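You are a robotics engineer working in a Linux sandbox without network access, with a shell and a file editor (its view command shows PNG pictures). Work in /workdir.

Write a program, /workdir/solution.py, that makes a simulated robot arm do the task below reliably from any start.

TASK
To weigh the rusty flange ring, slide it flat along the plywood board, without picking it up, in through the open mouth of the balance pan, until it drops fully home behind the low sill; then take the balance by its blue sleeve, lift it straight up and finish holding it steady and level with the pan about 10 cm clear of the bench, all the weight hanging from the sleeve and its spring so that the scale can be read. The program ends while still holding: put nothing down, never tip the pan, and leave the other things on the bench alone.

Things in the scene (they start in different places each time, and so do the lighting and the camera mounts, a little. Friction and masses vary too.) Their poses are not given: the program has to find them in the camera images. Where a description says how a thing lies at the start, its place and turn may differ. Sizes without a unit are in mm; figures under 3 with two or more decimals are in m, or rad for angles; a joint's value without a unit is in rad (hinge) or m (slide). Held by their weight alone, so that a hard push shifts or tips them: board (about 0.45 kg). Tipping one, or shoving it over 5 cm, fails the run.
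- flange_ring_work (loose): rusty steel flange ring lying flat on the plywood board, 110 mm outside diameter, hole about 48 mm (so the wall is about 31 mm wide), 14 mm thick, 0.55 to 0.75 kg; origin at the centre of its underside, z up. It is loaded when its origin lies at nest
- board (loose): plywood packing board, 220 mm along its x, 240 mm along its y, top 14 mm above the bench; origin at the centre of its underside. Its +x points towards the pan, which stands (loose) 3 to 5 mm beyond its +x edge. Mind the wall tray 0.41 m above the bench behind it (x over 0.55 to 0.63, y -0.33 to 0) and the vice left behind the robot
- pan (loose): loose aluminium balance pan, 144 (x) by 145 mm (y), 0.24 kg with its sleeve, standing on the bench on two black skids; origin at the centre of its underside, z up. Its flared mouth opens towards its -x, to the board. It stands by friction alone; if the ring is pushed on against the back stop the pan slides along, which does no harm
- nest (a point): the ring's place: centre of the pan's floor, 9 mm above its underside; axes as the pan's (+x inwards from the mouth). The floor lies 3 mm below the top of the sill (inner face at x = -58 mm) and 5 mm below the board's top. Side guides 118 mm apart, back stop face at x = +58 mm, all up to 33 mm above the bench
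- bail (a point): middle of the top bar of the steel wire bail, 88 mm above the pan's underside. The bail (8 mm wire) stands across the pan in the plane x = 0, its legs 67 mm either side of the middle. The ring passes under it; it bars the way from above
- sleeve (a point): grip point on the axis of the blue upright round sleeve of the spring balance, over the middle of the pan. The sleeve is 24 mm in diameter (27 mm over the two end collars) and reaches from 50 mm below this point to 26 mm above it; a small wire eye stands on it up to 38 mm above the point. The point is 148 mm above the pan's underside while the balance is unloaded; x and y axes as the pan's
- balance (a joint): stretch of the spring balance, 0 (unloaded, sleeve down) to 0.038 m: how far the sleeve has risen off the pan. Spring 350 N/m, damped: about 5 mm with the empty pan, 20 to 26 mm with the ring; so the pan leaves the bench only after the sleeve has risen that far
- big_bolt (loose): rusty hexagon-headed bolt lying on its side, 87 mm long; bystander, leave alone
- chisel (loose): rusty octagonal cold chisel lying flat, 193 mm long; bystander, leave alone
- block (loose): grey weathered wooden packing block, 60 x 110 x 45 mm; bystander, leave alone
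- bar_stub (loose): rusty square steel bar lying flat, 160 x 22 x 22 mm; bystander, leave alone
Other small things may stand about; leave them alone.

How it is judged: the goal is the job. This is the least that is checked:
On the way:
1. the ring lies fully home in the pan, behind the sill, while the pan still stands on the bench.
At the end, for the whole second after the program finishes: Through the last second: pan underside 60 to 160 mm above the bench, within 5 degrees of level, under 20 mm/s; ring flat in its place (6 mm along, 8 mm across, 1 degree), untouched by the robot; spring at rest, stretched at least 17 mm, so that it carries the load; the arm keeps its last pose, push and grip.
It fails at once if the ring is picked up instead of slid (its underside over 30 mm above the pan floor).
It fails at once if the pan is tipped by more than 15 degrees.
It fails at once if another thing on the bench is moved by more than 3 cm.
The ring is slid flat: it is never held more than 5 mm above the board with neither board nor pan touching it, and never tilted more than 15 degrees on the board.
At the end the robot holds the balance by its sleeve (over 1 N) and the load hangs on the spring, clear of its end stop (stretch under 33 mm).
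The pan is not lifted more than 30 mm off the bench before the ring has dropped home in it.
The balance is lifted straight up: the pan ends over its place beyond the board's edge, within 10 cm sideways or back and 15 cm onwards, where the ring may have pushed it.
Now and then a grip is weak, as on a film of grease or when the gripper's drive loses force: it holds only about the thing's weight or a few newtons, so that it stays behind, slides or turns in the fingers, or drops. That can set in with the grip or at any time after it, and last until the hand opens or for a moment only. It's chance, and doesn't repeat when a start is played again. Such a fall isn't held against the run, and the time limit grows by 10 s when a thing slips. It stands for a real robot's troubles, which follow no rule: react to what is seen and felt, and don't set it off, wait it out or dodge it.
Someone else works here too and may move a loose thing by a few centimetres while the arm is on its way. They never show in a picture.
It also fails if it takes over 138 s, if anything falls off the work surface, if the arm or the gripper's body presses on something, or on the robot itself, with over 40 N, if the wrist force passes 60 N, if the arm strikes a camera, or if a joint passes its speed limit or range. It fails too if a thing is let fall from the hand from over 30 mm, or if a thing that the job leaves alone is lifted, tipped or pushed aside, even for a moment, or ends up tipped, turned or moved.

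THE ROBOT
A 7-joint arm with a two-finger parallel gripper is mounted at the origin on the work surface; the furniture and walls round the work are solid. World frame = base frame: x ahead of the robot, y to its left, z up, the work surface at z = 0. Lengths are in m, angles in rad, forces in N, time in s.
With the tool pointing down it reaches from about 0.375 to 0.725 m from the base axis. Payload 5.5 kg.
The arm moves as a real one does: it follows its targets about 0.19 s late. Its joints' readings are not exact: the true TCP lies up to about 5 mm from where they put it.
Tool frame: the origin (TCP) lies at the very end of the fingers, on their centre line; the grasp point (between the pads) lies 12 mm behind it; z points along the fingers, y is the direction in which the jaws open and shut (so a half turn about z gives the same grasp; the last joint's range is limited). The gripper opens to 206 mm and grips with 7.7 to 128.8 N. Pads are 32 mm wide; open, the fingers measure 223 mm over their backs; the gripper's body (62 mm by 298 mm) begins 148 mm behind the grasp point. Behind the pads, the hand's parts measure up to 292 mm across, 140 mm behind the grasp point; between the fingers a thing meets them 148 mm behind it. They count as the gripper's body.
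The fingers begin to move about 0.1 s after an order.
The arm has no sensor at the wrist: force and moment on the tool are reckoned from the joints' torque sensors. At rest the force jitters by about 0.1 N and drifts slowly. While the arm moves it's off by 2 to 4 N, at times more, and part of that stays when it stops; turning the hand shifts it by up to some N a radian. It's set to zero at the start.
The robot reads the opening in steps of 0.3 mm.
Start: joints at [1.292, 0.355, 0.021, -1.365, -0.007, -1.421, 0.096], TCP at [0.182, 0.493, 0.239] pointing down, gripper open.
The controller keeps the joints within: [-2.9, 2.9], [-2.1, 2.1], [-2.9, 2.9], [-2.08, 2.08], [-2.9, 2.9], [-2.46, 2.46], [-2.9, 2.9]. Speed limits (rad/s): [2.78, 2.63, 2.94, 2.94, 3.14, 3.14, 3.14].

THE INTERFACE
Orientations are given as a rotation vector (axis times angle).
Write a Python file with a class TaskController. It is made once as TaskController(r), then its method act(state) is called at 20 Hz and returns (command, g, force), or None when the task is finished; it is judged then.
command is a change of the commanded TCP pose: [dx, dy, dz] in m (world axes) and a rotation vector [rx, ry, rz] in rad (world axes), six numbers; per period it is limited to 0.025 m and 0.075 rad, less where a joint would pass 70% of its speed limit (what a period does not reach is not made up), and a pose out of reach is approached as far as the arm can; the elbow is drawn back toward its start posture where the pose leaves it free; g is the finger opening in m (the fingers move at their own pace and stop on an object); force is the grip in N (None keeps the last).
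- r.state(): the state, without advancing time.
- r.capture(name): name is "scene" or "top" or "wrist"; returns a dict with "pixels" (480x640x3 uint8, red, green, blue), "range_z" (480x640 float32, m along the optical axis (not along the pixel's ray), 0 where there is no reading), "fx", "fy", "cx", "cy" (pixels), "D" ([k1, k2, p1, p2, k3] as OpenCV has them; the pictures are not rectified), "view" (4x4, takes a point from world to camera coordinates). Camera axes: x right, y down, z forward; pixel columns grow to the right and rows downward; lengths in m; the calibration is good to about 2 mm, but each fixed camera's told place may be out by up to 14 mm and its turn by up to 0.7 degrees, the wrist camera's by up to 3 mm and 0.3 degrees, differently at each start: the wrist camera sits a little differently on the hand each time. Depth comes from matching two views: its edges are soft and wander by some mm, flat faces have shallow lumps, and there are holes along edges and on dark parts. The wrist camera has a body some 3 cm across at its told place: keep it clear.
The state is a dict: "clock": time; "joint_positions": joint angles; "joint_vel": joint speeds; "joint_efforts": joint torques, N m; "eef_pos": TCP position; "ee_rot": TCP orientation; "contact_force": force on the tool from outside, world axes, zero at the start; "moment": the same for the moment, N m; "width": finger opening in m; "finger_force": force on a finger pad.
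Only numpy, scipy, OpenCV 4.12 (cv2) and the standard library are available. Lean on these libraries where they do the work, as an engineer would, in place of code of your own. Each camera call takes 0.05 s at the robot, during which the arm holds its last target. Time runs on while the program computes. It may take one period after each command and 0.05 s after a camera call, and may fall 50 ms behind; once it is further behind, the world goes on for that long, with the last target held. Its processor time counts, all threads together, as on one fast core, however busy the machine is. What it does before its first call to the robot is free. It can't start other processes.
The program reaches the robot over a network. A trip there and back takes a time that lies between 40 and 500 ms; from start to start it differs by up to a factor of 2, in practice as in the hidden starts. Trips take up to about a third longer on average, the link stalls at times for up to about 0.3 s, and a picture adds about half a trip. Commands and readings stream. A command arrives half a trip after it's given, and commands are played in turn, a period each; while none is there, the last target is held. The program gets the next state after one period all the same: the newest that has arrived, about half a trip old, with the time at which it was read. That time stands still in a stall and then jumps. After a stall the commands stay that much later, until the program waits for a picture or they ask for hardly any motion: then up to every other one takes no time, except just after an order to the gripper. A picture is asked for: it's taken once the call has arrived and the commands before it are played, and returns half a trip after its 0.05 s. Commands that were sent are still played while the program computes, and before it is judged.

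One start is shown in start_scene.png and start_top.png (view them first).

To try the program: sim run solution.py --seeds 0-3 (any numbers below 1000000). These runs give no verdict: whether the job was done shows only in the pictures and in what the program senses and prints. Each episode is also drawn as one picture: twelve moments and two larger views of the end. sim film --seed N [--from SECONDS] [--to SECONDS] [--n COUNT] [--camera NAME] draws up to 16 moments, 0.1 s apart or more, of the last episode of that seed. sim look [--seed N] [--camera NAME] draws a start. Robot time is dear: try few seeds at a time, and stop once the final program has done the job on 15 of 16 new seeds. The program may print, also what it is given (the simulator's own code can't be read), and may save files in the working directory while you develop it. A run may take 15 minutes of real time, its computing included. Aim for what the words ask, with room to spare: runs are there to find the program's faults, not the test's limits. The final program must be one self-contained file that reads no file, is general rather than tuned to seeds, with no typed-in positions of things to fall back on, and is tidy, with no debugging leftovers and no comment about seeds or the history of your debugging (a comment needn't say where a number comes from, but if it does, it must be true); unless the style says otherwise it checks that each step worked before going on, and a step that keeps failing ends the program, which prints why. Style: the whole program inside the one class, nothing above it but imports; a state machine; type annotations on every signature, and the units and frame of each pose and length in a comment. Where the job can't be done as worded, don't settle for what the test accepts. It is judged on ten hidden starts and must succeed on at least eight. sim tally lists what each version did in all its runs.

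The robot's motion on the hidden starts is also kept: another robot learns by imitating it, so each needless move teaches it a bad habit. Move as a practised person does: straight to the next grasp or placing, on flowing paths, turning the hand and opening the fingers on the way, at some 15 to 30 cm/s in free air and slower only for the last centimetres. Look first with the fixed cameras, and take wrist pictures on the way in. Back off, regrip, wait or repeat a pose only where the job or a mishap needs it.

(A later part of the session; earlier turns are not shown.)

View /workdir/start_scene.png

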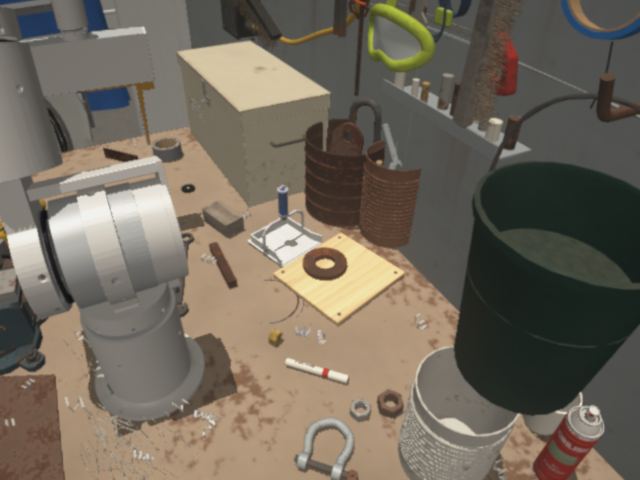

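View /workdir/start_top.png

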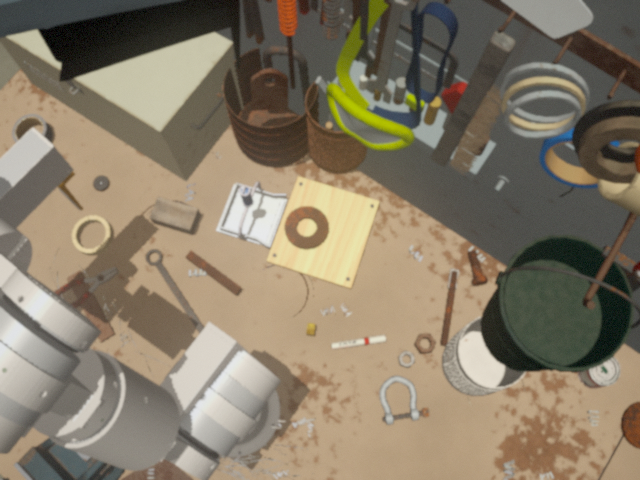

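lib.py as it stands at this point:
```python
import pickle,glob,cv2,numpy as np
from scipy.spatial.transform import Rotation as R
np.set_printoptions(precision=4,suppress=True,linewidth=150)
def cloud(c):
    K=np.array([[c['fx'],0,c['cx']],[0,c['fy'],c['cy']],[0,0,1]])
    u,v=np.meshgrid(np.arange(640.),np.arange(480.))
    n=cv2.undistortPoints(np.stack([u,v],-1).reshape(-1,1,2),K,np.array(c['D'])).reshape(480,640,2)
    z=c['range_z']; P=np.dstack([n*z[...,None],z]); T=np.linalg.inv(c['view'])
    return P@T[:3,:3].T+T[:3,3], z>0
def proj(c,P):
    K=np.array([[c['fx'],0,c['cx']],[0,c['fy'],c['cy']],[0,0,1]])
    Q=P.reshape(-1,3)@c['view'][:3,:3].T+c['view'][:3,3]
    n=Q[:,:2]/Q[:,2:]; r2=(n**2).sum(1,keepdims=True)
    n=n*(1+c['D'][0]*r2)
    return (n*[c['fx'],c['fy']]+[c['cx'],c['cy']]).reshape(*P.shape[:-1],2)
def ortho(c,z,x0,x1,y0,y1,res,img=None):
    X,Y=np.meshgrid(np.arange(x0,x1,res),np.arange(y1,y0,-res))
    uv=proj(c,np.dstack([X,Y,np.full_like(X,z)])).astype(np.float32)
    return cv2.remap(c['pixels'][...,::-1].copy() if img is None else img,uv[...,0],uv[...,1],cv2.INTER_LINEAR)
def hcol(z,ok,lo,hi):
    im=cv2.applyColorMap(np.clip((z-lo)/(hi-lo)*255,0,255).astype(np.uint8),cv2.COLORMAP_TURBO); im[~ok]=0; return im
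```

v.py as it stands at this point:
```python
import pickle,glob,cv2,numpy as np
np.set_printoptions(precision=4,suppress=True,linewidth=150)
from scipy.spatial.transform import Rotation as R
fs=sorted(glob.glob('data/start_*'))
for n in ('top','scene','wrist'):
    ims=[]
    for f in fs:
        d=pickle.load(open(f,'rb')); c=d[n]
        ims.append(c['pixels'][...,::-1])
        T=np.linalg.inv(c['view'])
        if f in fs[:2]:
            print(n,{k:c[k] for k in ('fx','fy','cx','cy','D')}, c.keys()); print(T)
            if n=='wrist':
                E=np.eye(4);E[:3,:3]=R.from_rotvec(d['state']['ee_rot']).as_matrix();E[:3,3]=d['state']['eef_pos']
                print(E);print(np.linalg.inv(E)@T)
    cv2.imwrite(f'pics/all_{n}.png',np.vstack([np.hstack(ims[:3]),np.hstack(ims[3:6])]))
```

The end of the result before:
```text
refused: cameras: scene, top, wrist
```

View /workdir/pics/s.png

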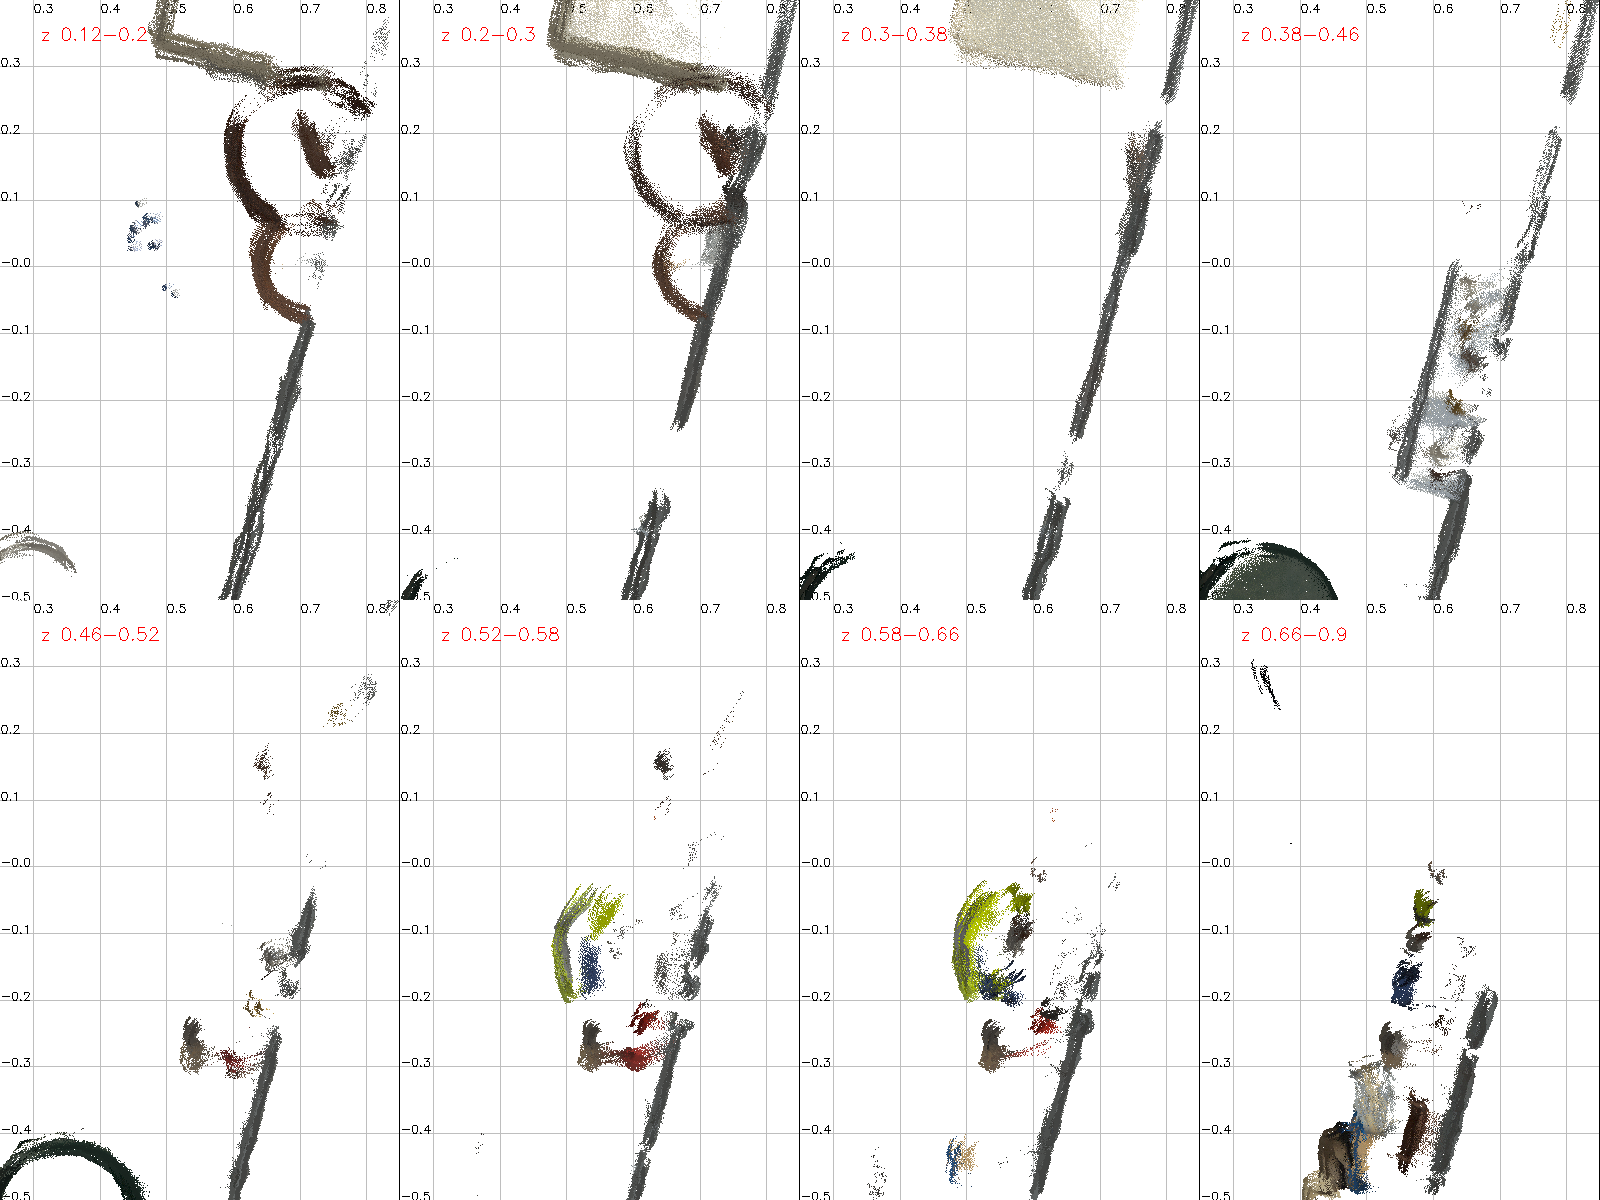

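```bash
cd /workdir; time sim look --seed 10 --camera top; ls -la pics .
```

```text
picture: /workdir/pics/look_2.png
.:
total 840
drwxr-xr-x  4 agent agent   4096 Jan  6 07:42 .
drwxr-xr-x 23 root  root    4096 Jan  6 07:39 ..
drwxr-xr-x  2 agent agent   4096 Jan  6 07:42 data
-rw-r--r--  1 agent agent   1214 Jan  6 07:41 lib.py
drwxr-xr-x  2 agent agent   4096 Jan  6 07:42 pics
-rw-r--r--  1 agent agent    447 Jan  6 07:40 probe.py
-rw-r--r--  1 agent agent 344552 Jan  1  1970 start_scene.png
-rw-r--r--  1 agent agent 473601 Jan  1  1970 start_top.png
-rw-r--r--  1 agent agent    757 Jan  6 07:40 v.py
-rw-r--r--  1 agent agent   1336 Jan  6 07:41 v2.py
-rw-r--r--  1 agent agent   1314 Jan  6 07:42 v3.py

pics:
total 14556
drwxr-xr-x 2 agent agent    4096 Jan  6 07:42 .
drwxr-xr-x 4 agent agent    4096 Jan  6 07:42 ..
-rw-r--r-- 1 agent agent 2404063 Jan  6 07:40 all_scene.png
-rw-r--r-- 1 agent agent 3059018 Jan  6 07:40 all_top.png
-rw-r--r-- 1 agent agent 2336849 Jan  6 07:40 all_wrist.png
-rw-r--r-- 1 agent agent 1241039 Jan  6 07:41 h.png
-rw-r--r-- 1 agent agent  464003 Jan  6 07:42 look_2.png
-rw-r--r-- 1 agent agent 4787790 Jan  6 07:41 o.png
-rw-r--r-- 1 agent agent  595064 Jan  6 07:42 s.png

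real	0m3.927s
user	0m0.032s
sys	0m0.006s
```

```bash
cd /workdir; mkdir -p looks; for s in $(seq 10 41); do p=$(sim look --seed $s --camera top | awk '{print $2}'); mv $p looks/top_$s.png; done
cat > v4.py <<'E'
from lib import *
d=pickle.load(open(sorted(glob.glob('data/start_*'))[2],'rb')); c=d['top']
ref=cv2.cvtColor(c['pixels'],cv2.COLOR_RGB2GRAY)
sift=cv2.SIFT_create(); k0,d0=sift.detectAndCompute(ref,None)
ims=[]
for f in sorted(glob.glob('looks/top*')):
    im=cv2.imread(f); k,dd=sift.detectAndCompute(cv2.cvtColor(im,cv2.COLOR_BGR2GRAY),None)
    ms=[a for a,b in cv2.BFMatcher().knnMatch(dd,d0,k=2) if a.distance<.7*b.distance]
    H,_=cv2.findHomography(np.float32([k[m.queryIdx].pt for m in ms]),np.float32([k0[m.trainIdx].pt for m in ms]),cv2.RANSAC,2)
    o=ortho(c,.014,.25,.7,-.4,.25,.002,cv2.warpPerspective(im,H,(640,480)))
    for x in (.3,.4,.5,.6): cv2.line(o,(int((x-.25)/.002),0),(int((x-.25)/.002),400),(0,0,255) if x==.5 else (120,120,120))
    for y in (-.3,-.2,-.1,0,.1): cv2.line(o,(0,int((.25-y)/.002)),(400,int((.25-y)/.002)),(0,0,255) if y==0 else (120,120,120))
    cv2.putText(o,f[-6:-4],(2,14),0,.5,(0,0,0)); ims.append(o)
cv2.imwrite('pics/d.png',np.vstack([np.hstack(ims[i:i+8]) for i in range(0,32,8)]))
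E
python3 v4.py
```

View /workdir/pics/d.png

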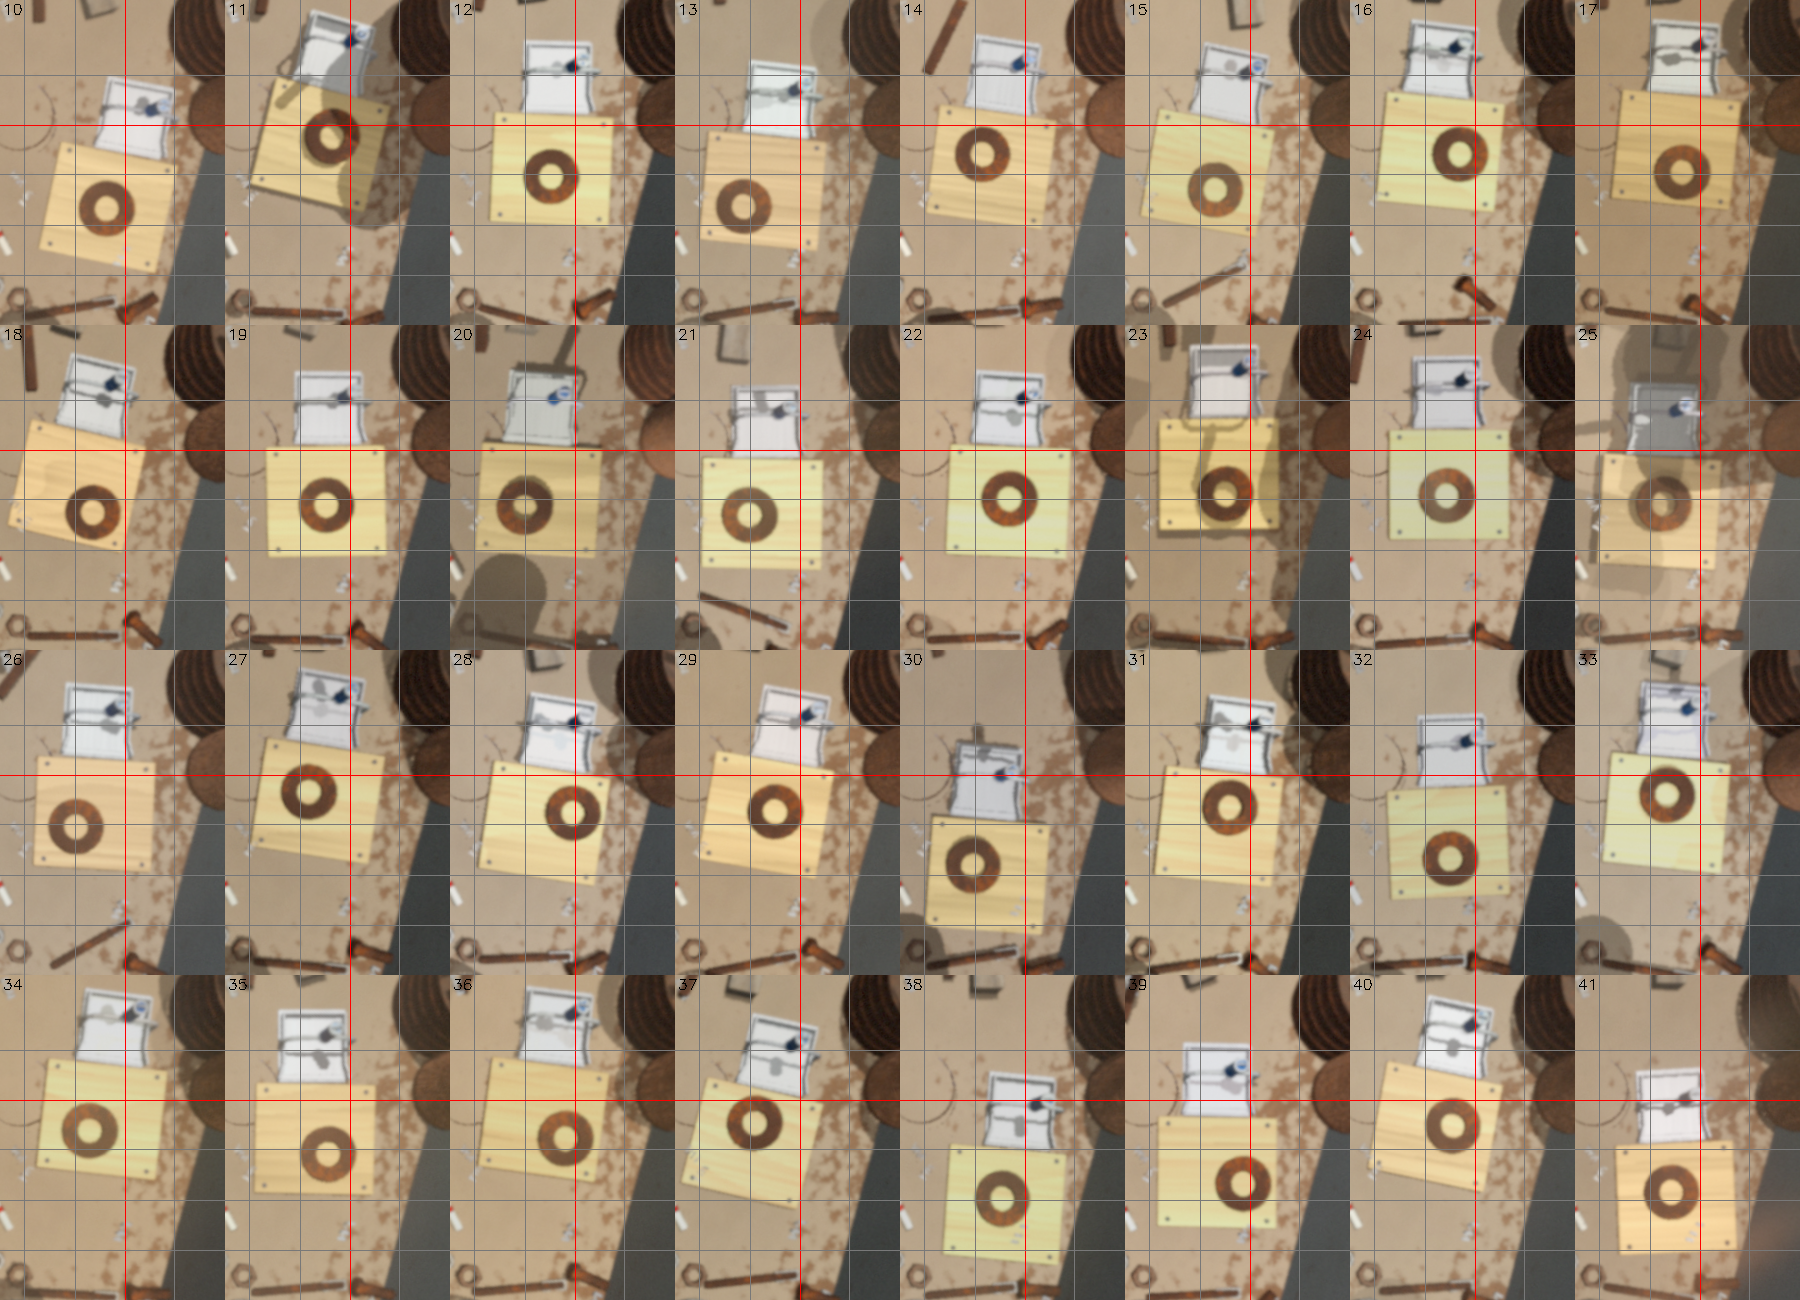

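```bash
cd /workdir; cat > dev.py <<'E'
import numpy as np, pickle, os, time
from scipy.spatial.transform import Rotation as R
class Dev:
    def __init__(s, r):
        s.r=r; s.log=[]; s.pics=[]; s.gen=None; s.g=.206; s.f=20
    def ori(s,yaw,back=0,lean=0):
        # yaw: heading of the jaw axis; camera to the right of the heading
        base=R.from_matrix(np.array([[0,-1,0],[-1,0,0],[0,0,-1.]]))
        return R.from_euler('z',yaw,degrees=True)*R.from_euler('x',-lean,degrees=True)*R.from_euler('y',-back,degrees=True)*base
    def move(s,p,rot,T):
        n=int(T*20); p0=s.p.copy(); r0=s.rot; rv=(rot*r0.inv()).as_rotvec()
        for i in range(1,n+1):
            t=i/n; u=t*t*(3-2*t)
            yield from s.step(p0+u*(np.array(p)-p0),R.from_rotvec(rv*u)*r0)
    def step(s,p,rot):
        c=np.r_[p-s.p,(rot*s.rot.inv()).as_rotvec()]; s.p=p; s.rot=rot
        yield c
    def wait(s,T):
        for i in range(int(T*20)): yield np.zeros(6)
    def cap(s,*names):
        for n in names:
            c=s.r.capture(n); c['name']=n; c['state']=s.r.state(); s.pics.append(c)
    def act(s,st):
        s.st=st
        if s.gen is None:
            s.p=np.array(st['eef_pos']); s.rot=R.from_rotvec(st['ee_rot']); s.gen=s.script()
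        c=next(s.gen,None)
        s.log.append(dict(st,cmd_p=s.p.copy(),cmd_r=s.rot.as_rotvec(),g=s.g))
        if c is None:
            pickle.dump((s.log,s.pics),open('/workdir/data/%s_%d.pkl'%(s.tag,int(time.time())),'wb')); return None
        return c,s.g,s.f
E
cat dev.py > p2.py; cat >> p2.py <<'E'
class TaskController(Dev):
    tag='p2'
    def script(s):
        s.cap('wrist')
        yield from s.move([.36,.3,.24],s.ori(125),1.2)
        s.g=.06
        yield from s.move([.39,-.02,.235],s.ori(85),1.6)
        yield from s.wait(.4); s.cap('wrist','scene','top')
        yield from s.move([.39,-.13,.11],s.ori(88,5,0),1.)
        yield from s.wait(.4); s.cap('wrist','scene')
        yield from s.move([.415,-.165,.06],s.ori(88,8,0),.8)
        yield from s.wait(.4); s.cap('wrist','scene','top')
        yield from s.move([.45,-.09,.10],s.ori(88,22,8),1.)
        yield from s.wait(.4); s.cap('wrist','scene')
        yield from s.move([.45,-.03,.22],s.ori(88,0,12),1.2)
        yield from s.wait(.4); s.cap('wrist','scene')
        yield from s.move([.455,.03,.22],s.ori(88,0,12),.6)
        yield from s.wait(.4); s.cap('wrist','scene','top')
E
sim run p2.py --seeds 0; ls pics
```

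```text
seed 0: ran (18.9 s)
  peaks (forces smoothed over 0.04 s; joint_speed as a share of its limit): {'wrist_N': 2.19, 'joint_speed': 0.36}
seed 0 drawn, picture: /workdir/pics/film_7_0.png
1 run
all_scene.png
all_top.png
all_wrist.png
d.png
film_7_0.png
h.png
look_2.png
o.png
s.png
```

```bash
cd /workdir; cat > v5.py <<'E'
from lib import *
import sys
log,pics=pickle.load(open(sorted(glob.glob('data/p2_*'))[-1],'rb'))
for n in('wrist','scene'):
    ims=[c['pixels'][...,::-1] for c in pics if c['name']==n][-6:]
    cv2.imwrite(f'pics/a_{n}.png',np.vstack([np.hstack(ims[:3]),np.hstack(ims[3:6])]))
ims=[]
for c in pics:
    if c['name']=='wrist':
        st=c['state'];E=np.eye(4);E[:3,:3]=R.from_rotvec(st['ee_rot']).as_matrix();E[:3,3]=st['eef_pos']
        print((np.linalg.inv(E)@np.linalg.inv(c['view']))[:3].ravel(), st['width'],st['contact_force'],st['joint_positions'])
        P,ok=cloud(c); ims.append(hcol(P[...,2],ok,-.005,.04))
ims=ims[-6:];cv2.imwrite(f'pics/a_d.png',np.vstack([np.hstack(ims[:3]),np.hstack(ims[3:6])]))
for i,l in enumerate(log[::4]): print(round(l['clock'],2),l['cmd_p'],l['eef_pos']-l['cmd_p'],l['contact_force'],l['width'])
# kinematics
from scipy.optimize import least_squares
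Q=np.array([l['joint_positions'] for l in log]);PP=np.array([l['eef_pos'] for l in log]);RR=R.from_rotvec([l['ee_rot'] for l in log])
def fk(x,Q):
    r=R.identity(len(Q));p=np.zeros((len(Q),3))
    for i,(a,s) in enumerate(zip('zyzyzyz',[1,1,1,-1,1,-1,1])):
        r=r*R.from_euler(a,s*Q[:,i])
        if i%2==0: p=p+r.apply([0,0,x[i//2]])
        if i==2:p=p+r.apply([x[4],0,0])
        if i==4:p=p+r.apply([x[5],0,0])
    return p,r
o=least_squares(lambda x:(fk(x,Q)[0]-PP).ravel(),[.3,.4,.4,.4,0,0]);print(o.x,abs(o.fun).max()); print((fk(o.x,Q)[1].inv()*RR).as_rotvec()[::60])
E
python3 v5.py
```

View /workdir/pics/a_wrist.png

View /workdir/pics/a_scene.png

View /workdir/pics/a_d.png

View /workdir/pics/film_7_0.png

```text
[ 0.0007 -0.9786 -0.2059  0.0762  1.      0.0005  0.001  -0.0033 -0.0009 -0.2059  0.9786 -0.2562] 0.205534 [-0.1103 -0.3514  0.1162] [ 1.2915  0.3552  0.0213 -1.3656 -0.0073 -1.4215  0.0955]
[ 0.0001 -0.9787 -0.2052  0.075   1.      0.0007 -0.0026 -0.0033  0.0027 -0.2052  0.9787 -0.2566] 0.060109 [ 2.4563 -5.3913 -1.1892] [ 0.4116  0.1741 -0.3875 -1.6463  0.0678 -1.3343  0.0985]
[ 0.0006 -0.9791 -0.2035  0.0761  1.     -0.0001  0.0034 -0.0028 -0.0033 -0.2035  0.9791 -0.258 ] 0.060109 [ 4.4964 -4.2757 -0.7664] [-0.0677  0.3416 -0.2988 -1.7958  0.2127 -1.0566 -0.4268]
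[-0.0002 -0.9787 -0.2053  0.0759  1.      0.0001 -0.0012 -0.004   0.0012 -0.2053  0.9787 -0.2561] 0.060109 [ 3.8787 -5.3718  0.5843] [-0.2828  0.4664 -0.1761 -1.7473  0.2482 -1.0031 -0.5503]
[ 0.0001 -0.9785 -0.2061  0.0762  1.     -0.0004  0.0021 -0.003  -0.0022 -0.2061  0.9785 -0.2563] 0.060109 [ 3.4616 -5.8483 -0.9185] [-0.489   0.3988 -0.0347 -1.7577  0.4717 -1.1001 -0.7564]
[ 0.0035 -0.979  -0.2038  0.0766  1.      0.0036  0.0002 -0.0046  0.0006 -0.2038  0.979  -0.2568] 0.060109 [ 3.9828 -4.7014  0.9449] [ 0.0749  0.0059 -0.0183 -1.8806 -0.0219 -1.0454  0.102 ]
[ 0.0038 -0.9789 -0.2044  0.0769  1.      0.0037  0.0005 -0.0049  0.0003 -0.2044  0.9789 -0.2569] 0.060109 [ 3.7321 -4.1447  0.8452] [ 0.2189  0.0161  0.0054 -1.8784 -0.0621 -1.0461  0.285 ]
0.0 [0.1826 0.4912 0.2381] [-0.0009  0.001  -0.    ] [0. 0. 0.] 0.205534
0.51 [0.2017 0.4706 0.2383] [-0.0199  0.022   0.0001] [-0.1387 -0.6153 -0.2752] 0.205534
0.72 [0.2381 0.4314 0.2387] [-0.0563  0.0612 -0.0003] [-0.1208 -0.5639 -0.0248] 0.205534
0.95 [0.282  0.3841 0.2392] [-0.0939  0.1028  0.0003] [-1.6532  1.1652  0.1867] 0.205534
1.11 [0.3233 0.3395 0.2396] [-0.1162  0.1258 -0.0006] [-0.9102  1.7418 -1.5439] 0.205534
1.34 [0.3523 0.3083 0.2399] [-0.1004  0.109  -0.0003] [-0.3545  0.2526  0.2935] 0.205534
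1.54 [0.3601 0.2991 0.24  ] [-0.0648  0.071   0.0003] [ 0.7356 -0.2536 -0.624 ] 0.205534
1.71 [0.362  0.279  0.2397] [-0.0341  0.0554  0.0012] [ 2.2578 -0.2196 -1.2399] 0.205534
1.9 [0.3658 0.2383 0.239 ] [-0.0132  0.0666  0.0028] [ 4.5967 -1.9157 -1.5788] 0.205534
2.11 [0.3708 0.1845 0.2382] [-0.0102  0.1117  0.0033] [ 3.1949  1.0068 -2.2264] 0.17783400000000002
2.35 [0.3764 0.125  0.2373] [-0.014   0.1438  0.001 ] [ 3.0837  0.4751 -3.1448] 0.11634
2.5 [0.3818 0.0674 0.2364] [-0.0162  0.1683  0.0026] [ 3.4149 -0.9893 -2.7539] 0.078114
2.74 [0.3863 0.0192 0.2356] [-0.0135  0.153   0.0032] [ 3.4119 -1.7726 -1.8468] 0.060109
2.94 [ 0.3893 -0.0121  0.2351] [-0.0113  0.125   0.0027] [ 6.101  -2.1447 -0.2001] 0.060109
3.14 [ 0.39  -0.02   0.235] [-0.007   0.0771  0.0021] [ 5.2678 -5.7018 -2.1048] 0.060109
3.33 [ 0.39  -0.02   0.235] [-0.0047  0.0348  0.0024] [ 4.5074 -5.0825 -0.1596] 0.060109
3.53 [ 0.39   -0.0208  0.2341] [-0.0042  0.0054  0.0019] [ 2.7952 -3.7889 -0.7181] 0.060109
5.13 [ 0.39   -0.0372  0.2155] [0.0004 0.0176 0.0199] [ 3.5334 -4.9099 -1.4698] 0.060109
5.3 [ 0.39   -0.0668  0.1818] [0.0004 0.0472 0.0536] [ 3.7651 -4.5336 -1.5861] 0.060109
5.56 [ 0.39   -0.099   0.1452] [0.0018 0.0706 0.0838] [ 3.9401 -4.1362  0.5451] 0.060109
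5.76 [ 0.39   -0.1233  0.1176] [0.0021 0.0744 0.0879] [ 4.9176 -3.706   0.4577] 0.060109
5.94 [ 0.39 -0.13  0.11] [0.0007 0.0518 0.063 ] [ 5.5503 -5.8446 -0.8573] 0.060109
6.15 [ 0.39 -0.13  0.11] [-0.0006  0.0206  0.0285] [ 5.5555 -4.2885 -1.7136] 0.060109
6.35 [ 0.3903 -0.1304  0.1094] [-0.0015  0.0025  0.0086] [ 5.6951 -4.7075 -1.2086] 0.060109
7.47 [ 0.3958 -0.1381  0.0984] [-0.0055  0.0087  0.012 ] [ 4.7662 -3.6944 -1.3728] 0.060109
7.68 [ 0.4048 -0.1508  0.0803] [-0.0146  0.0212  0.03  ] [ 4.6962 -3.5121 -1.0971] 0.060109
7.88 [ 0.4127 -0.1618  0.0646] [-0.0206  0.028   0.0432] [ 5.1935 -3.392   0.7333] 0.060109
8.09 [ 0.415 -0.165  0.06 ] [-0.0181  0.0235  0.0336] [ 5.1862 -2.4541  0.6831] 0.060109
8.3 [ 0.415 -0.165  0.06 ] [-0.0088  0.0098  0.0147] [ 3.9784 -4.8237  1.0705] 0.060109
8.48 [ 0.4153 -0.1645  0.0603] [-0.0032  0.001   0.0027] [ 4.4164 -5.8562  0.54  ] 0.060109
10.18 [ 0.4205 -0.1533  0.0663] [-0.0052 -0.0112 -0.0059] [ 4.3025 -5.8331  0.1648] 0.060109
10.38 [ 0.4299 -0.1331  0.077 ] [-0.0146 -0.0314 -0.0166] [ 4.0712 -5.8551  0.2714] 0.060109
10.58 [ 0.4401 -0.1111  0.0887] [-0.0221 -0.0519 -0.0266] [ 3.7883 -6.7803 -0.3794] 0.060109
10.78 [ 0.4479 -0.0946  0.0976] [-0.0244 -0.0545 -0.0286] [ 3.4545 -6.4217  0.5783] 0.060109
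10.93 [ 0.45 -0.09  0.1 ] [-0.0199 -0.0431 -0.0228] [ 3.5665 -5.6251 -1.0623] 0.060109
11.17 [ 0.45 -0.09  0.1 ] [-0.0082 -0.0197 -0.0094] [ 2.9269 -6.5571 -1.7326] 0.060109
11.38 [ 0.45   -0.0897  0.1006] [-0.0015 -0.0053 -0.0022] [ 2.2201 -6.4343 -1.0373] 0.060109
12.58 [ 0.45   -0.0833  0.1135] [ 0.0002 -0.0059 -0.0129] [ 3.7296 -5.7313 -1.2391] 0.060109
12.74 [ 0.45  -0.071  0.138] [ 0.0004 -0.0179 -0.0374] [ 3.7839 -5.7472 -1.0973] 0.060109
12.97 [ 0.45   -0.0563  0.1675] [-0.0015 -0.0327 -0.064 ] [ 4.5155 -7.6352 -2.1054] 0.060109
13.18 [ 0.45   -0.0423  0.1953] [-0.0008 -0.0367 -0.0754] [ 4.6767 -6.0239 -0.7361] 0.060109
13.39 [ 0.45   -0.0326  0.2148] [-0.0015 -0.0329 -0.0676] [ 3.2088 -6.6313 -0.1414] 0.060109
13.59 [ 0.45 -0.03  0.22] [-0.0028 -0.0227 -0.0433] [ 4.3038 -6.23   -0.0205] 0.060109
13.78 [ 0.45 -0.03  0.22] [ 0.001  -0.0098 -0.0178] [ 6.1898 -5.0234 -0.0285] 0.060109
13.97 [ 0.4501 -0.0288  0.22  ] [ 0.0021 -0.0018 -0.0019] [ 2.587  -3.9366  1.7273] 0.060109
15.13 [ 0.4519 -0.0074  0.22  ] [-0.0018 -0.0223  0.0004] [ 3.5114 -4.8826  0.8176] 0.060109
15.33 [0.4542 0.0206 0.22  ] [-0.0041 -0.0501  0.0004] [ 3.4222 -5.1515  0.7597] 0.060109
15.55 [0.455 0.03  0.22 ] [-0.0036 -0.0514  0.001 ] [ 2.6614 -9.0236 -0.2057] 0.060109
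15.74 [0.455 0.03  0.22 ] [ 0.0001 -0.0274  0.002 ] [ 6.321  -5.3838  0.5746] 0.060109
15.91 [0.455 0.03  0.22 ] [ 0.0021 -0.0096  0.0029] [ 3.9536 -4.114   0.6079] 0.060109
[ 0.3548  0.3005  0.3781  0.3658 -0.0011 -0.0331] 0.056579545837748685
[[ 0.     -0.     -3.1416]
 [-0.     -0.      3.1416]
 [ 0.      0.      3.1416]
 [-0.      0.      3.1416]]
```

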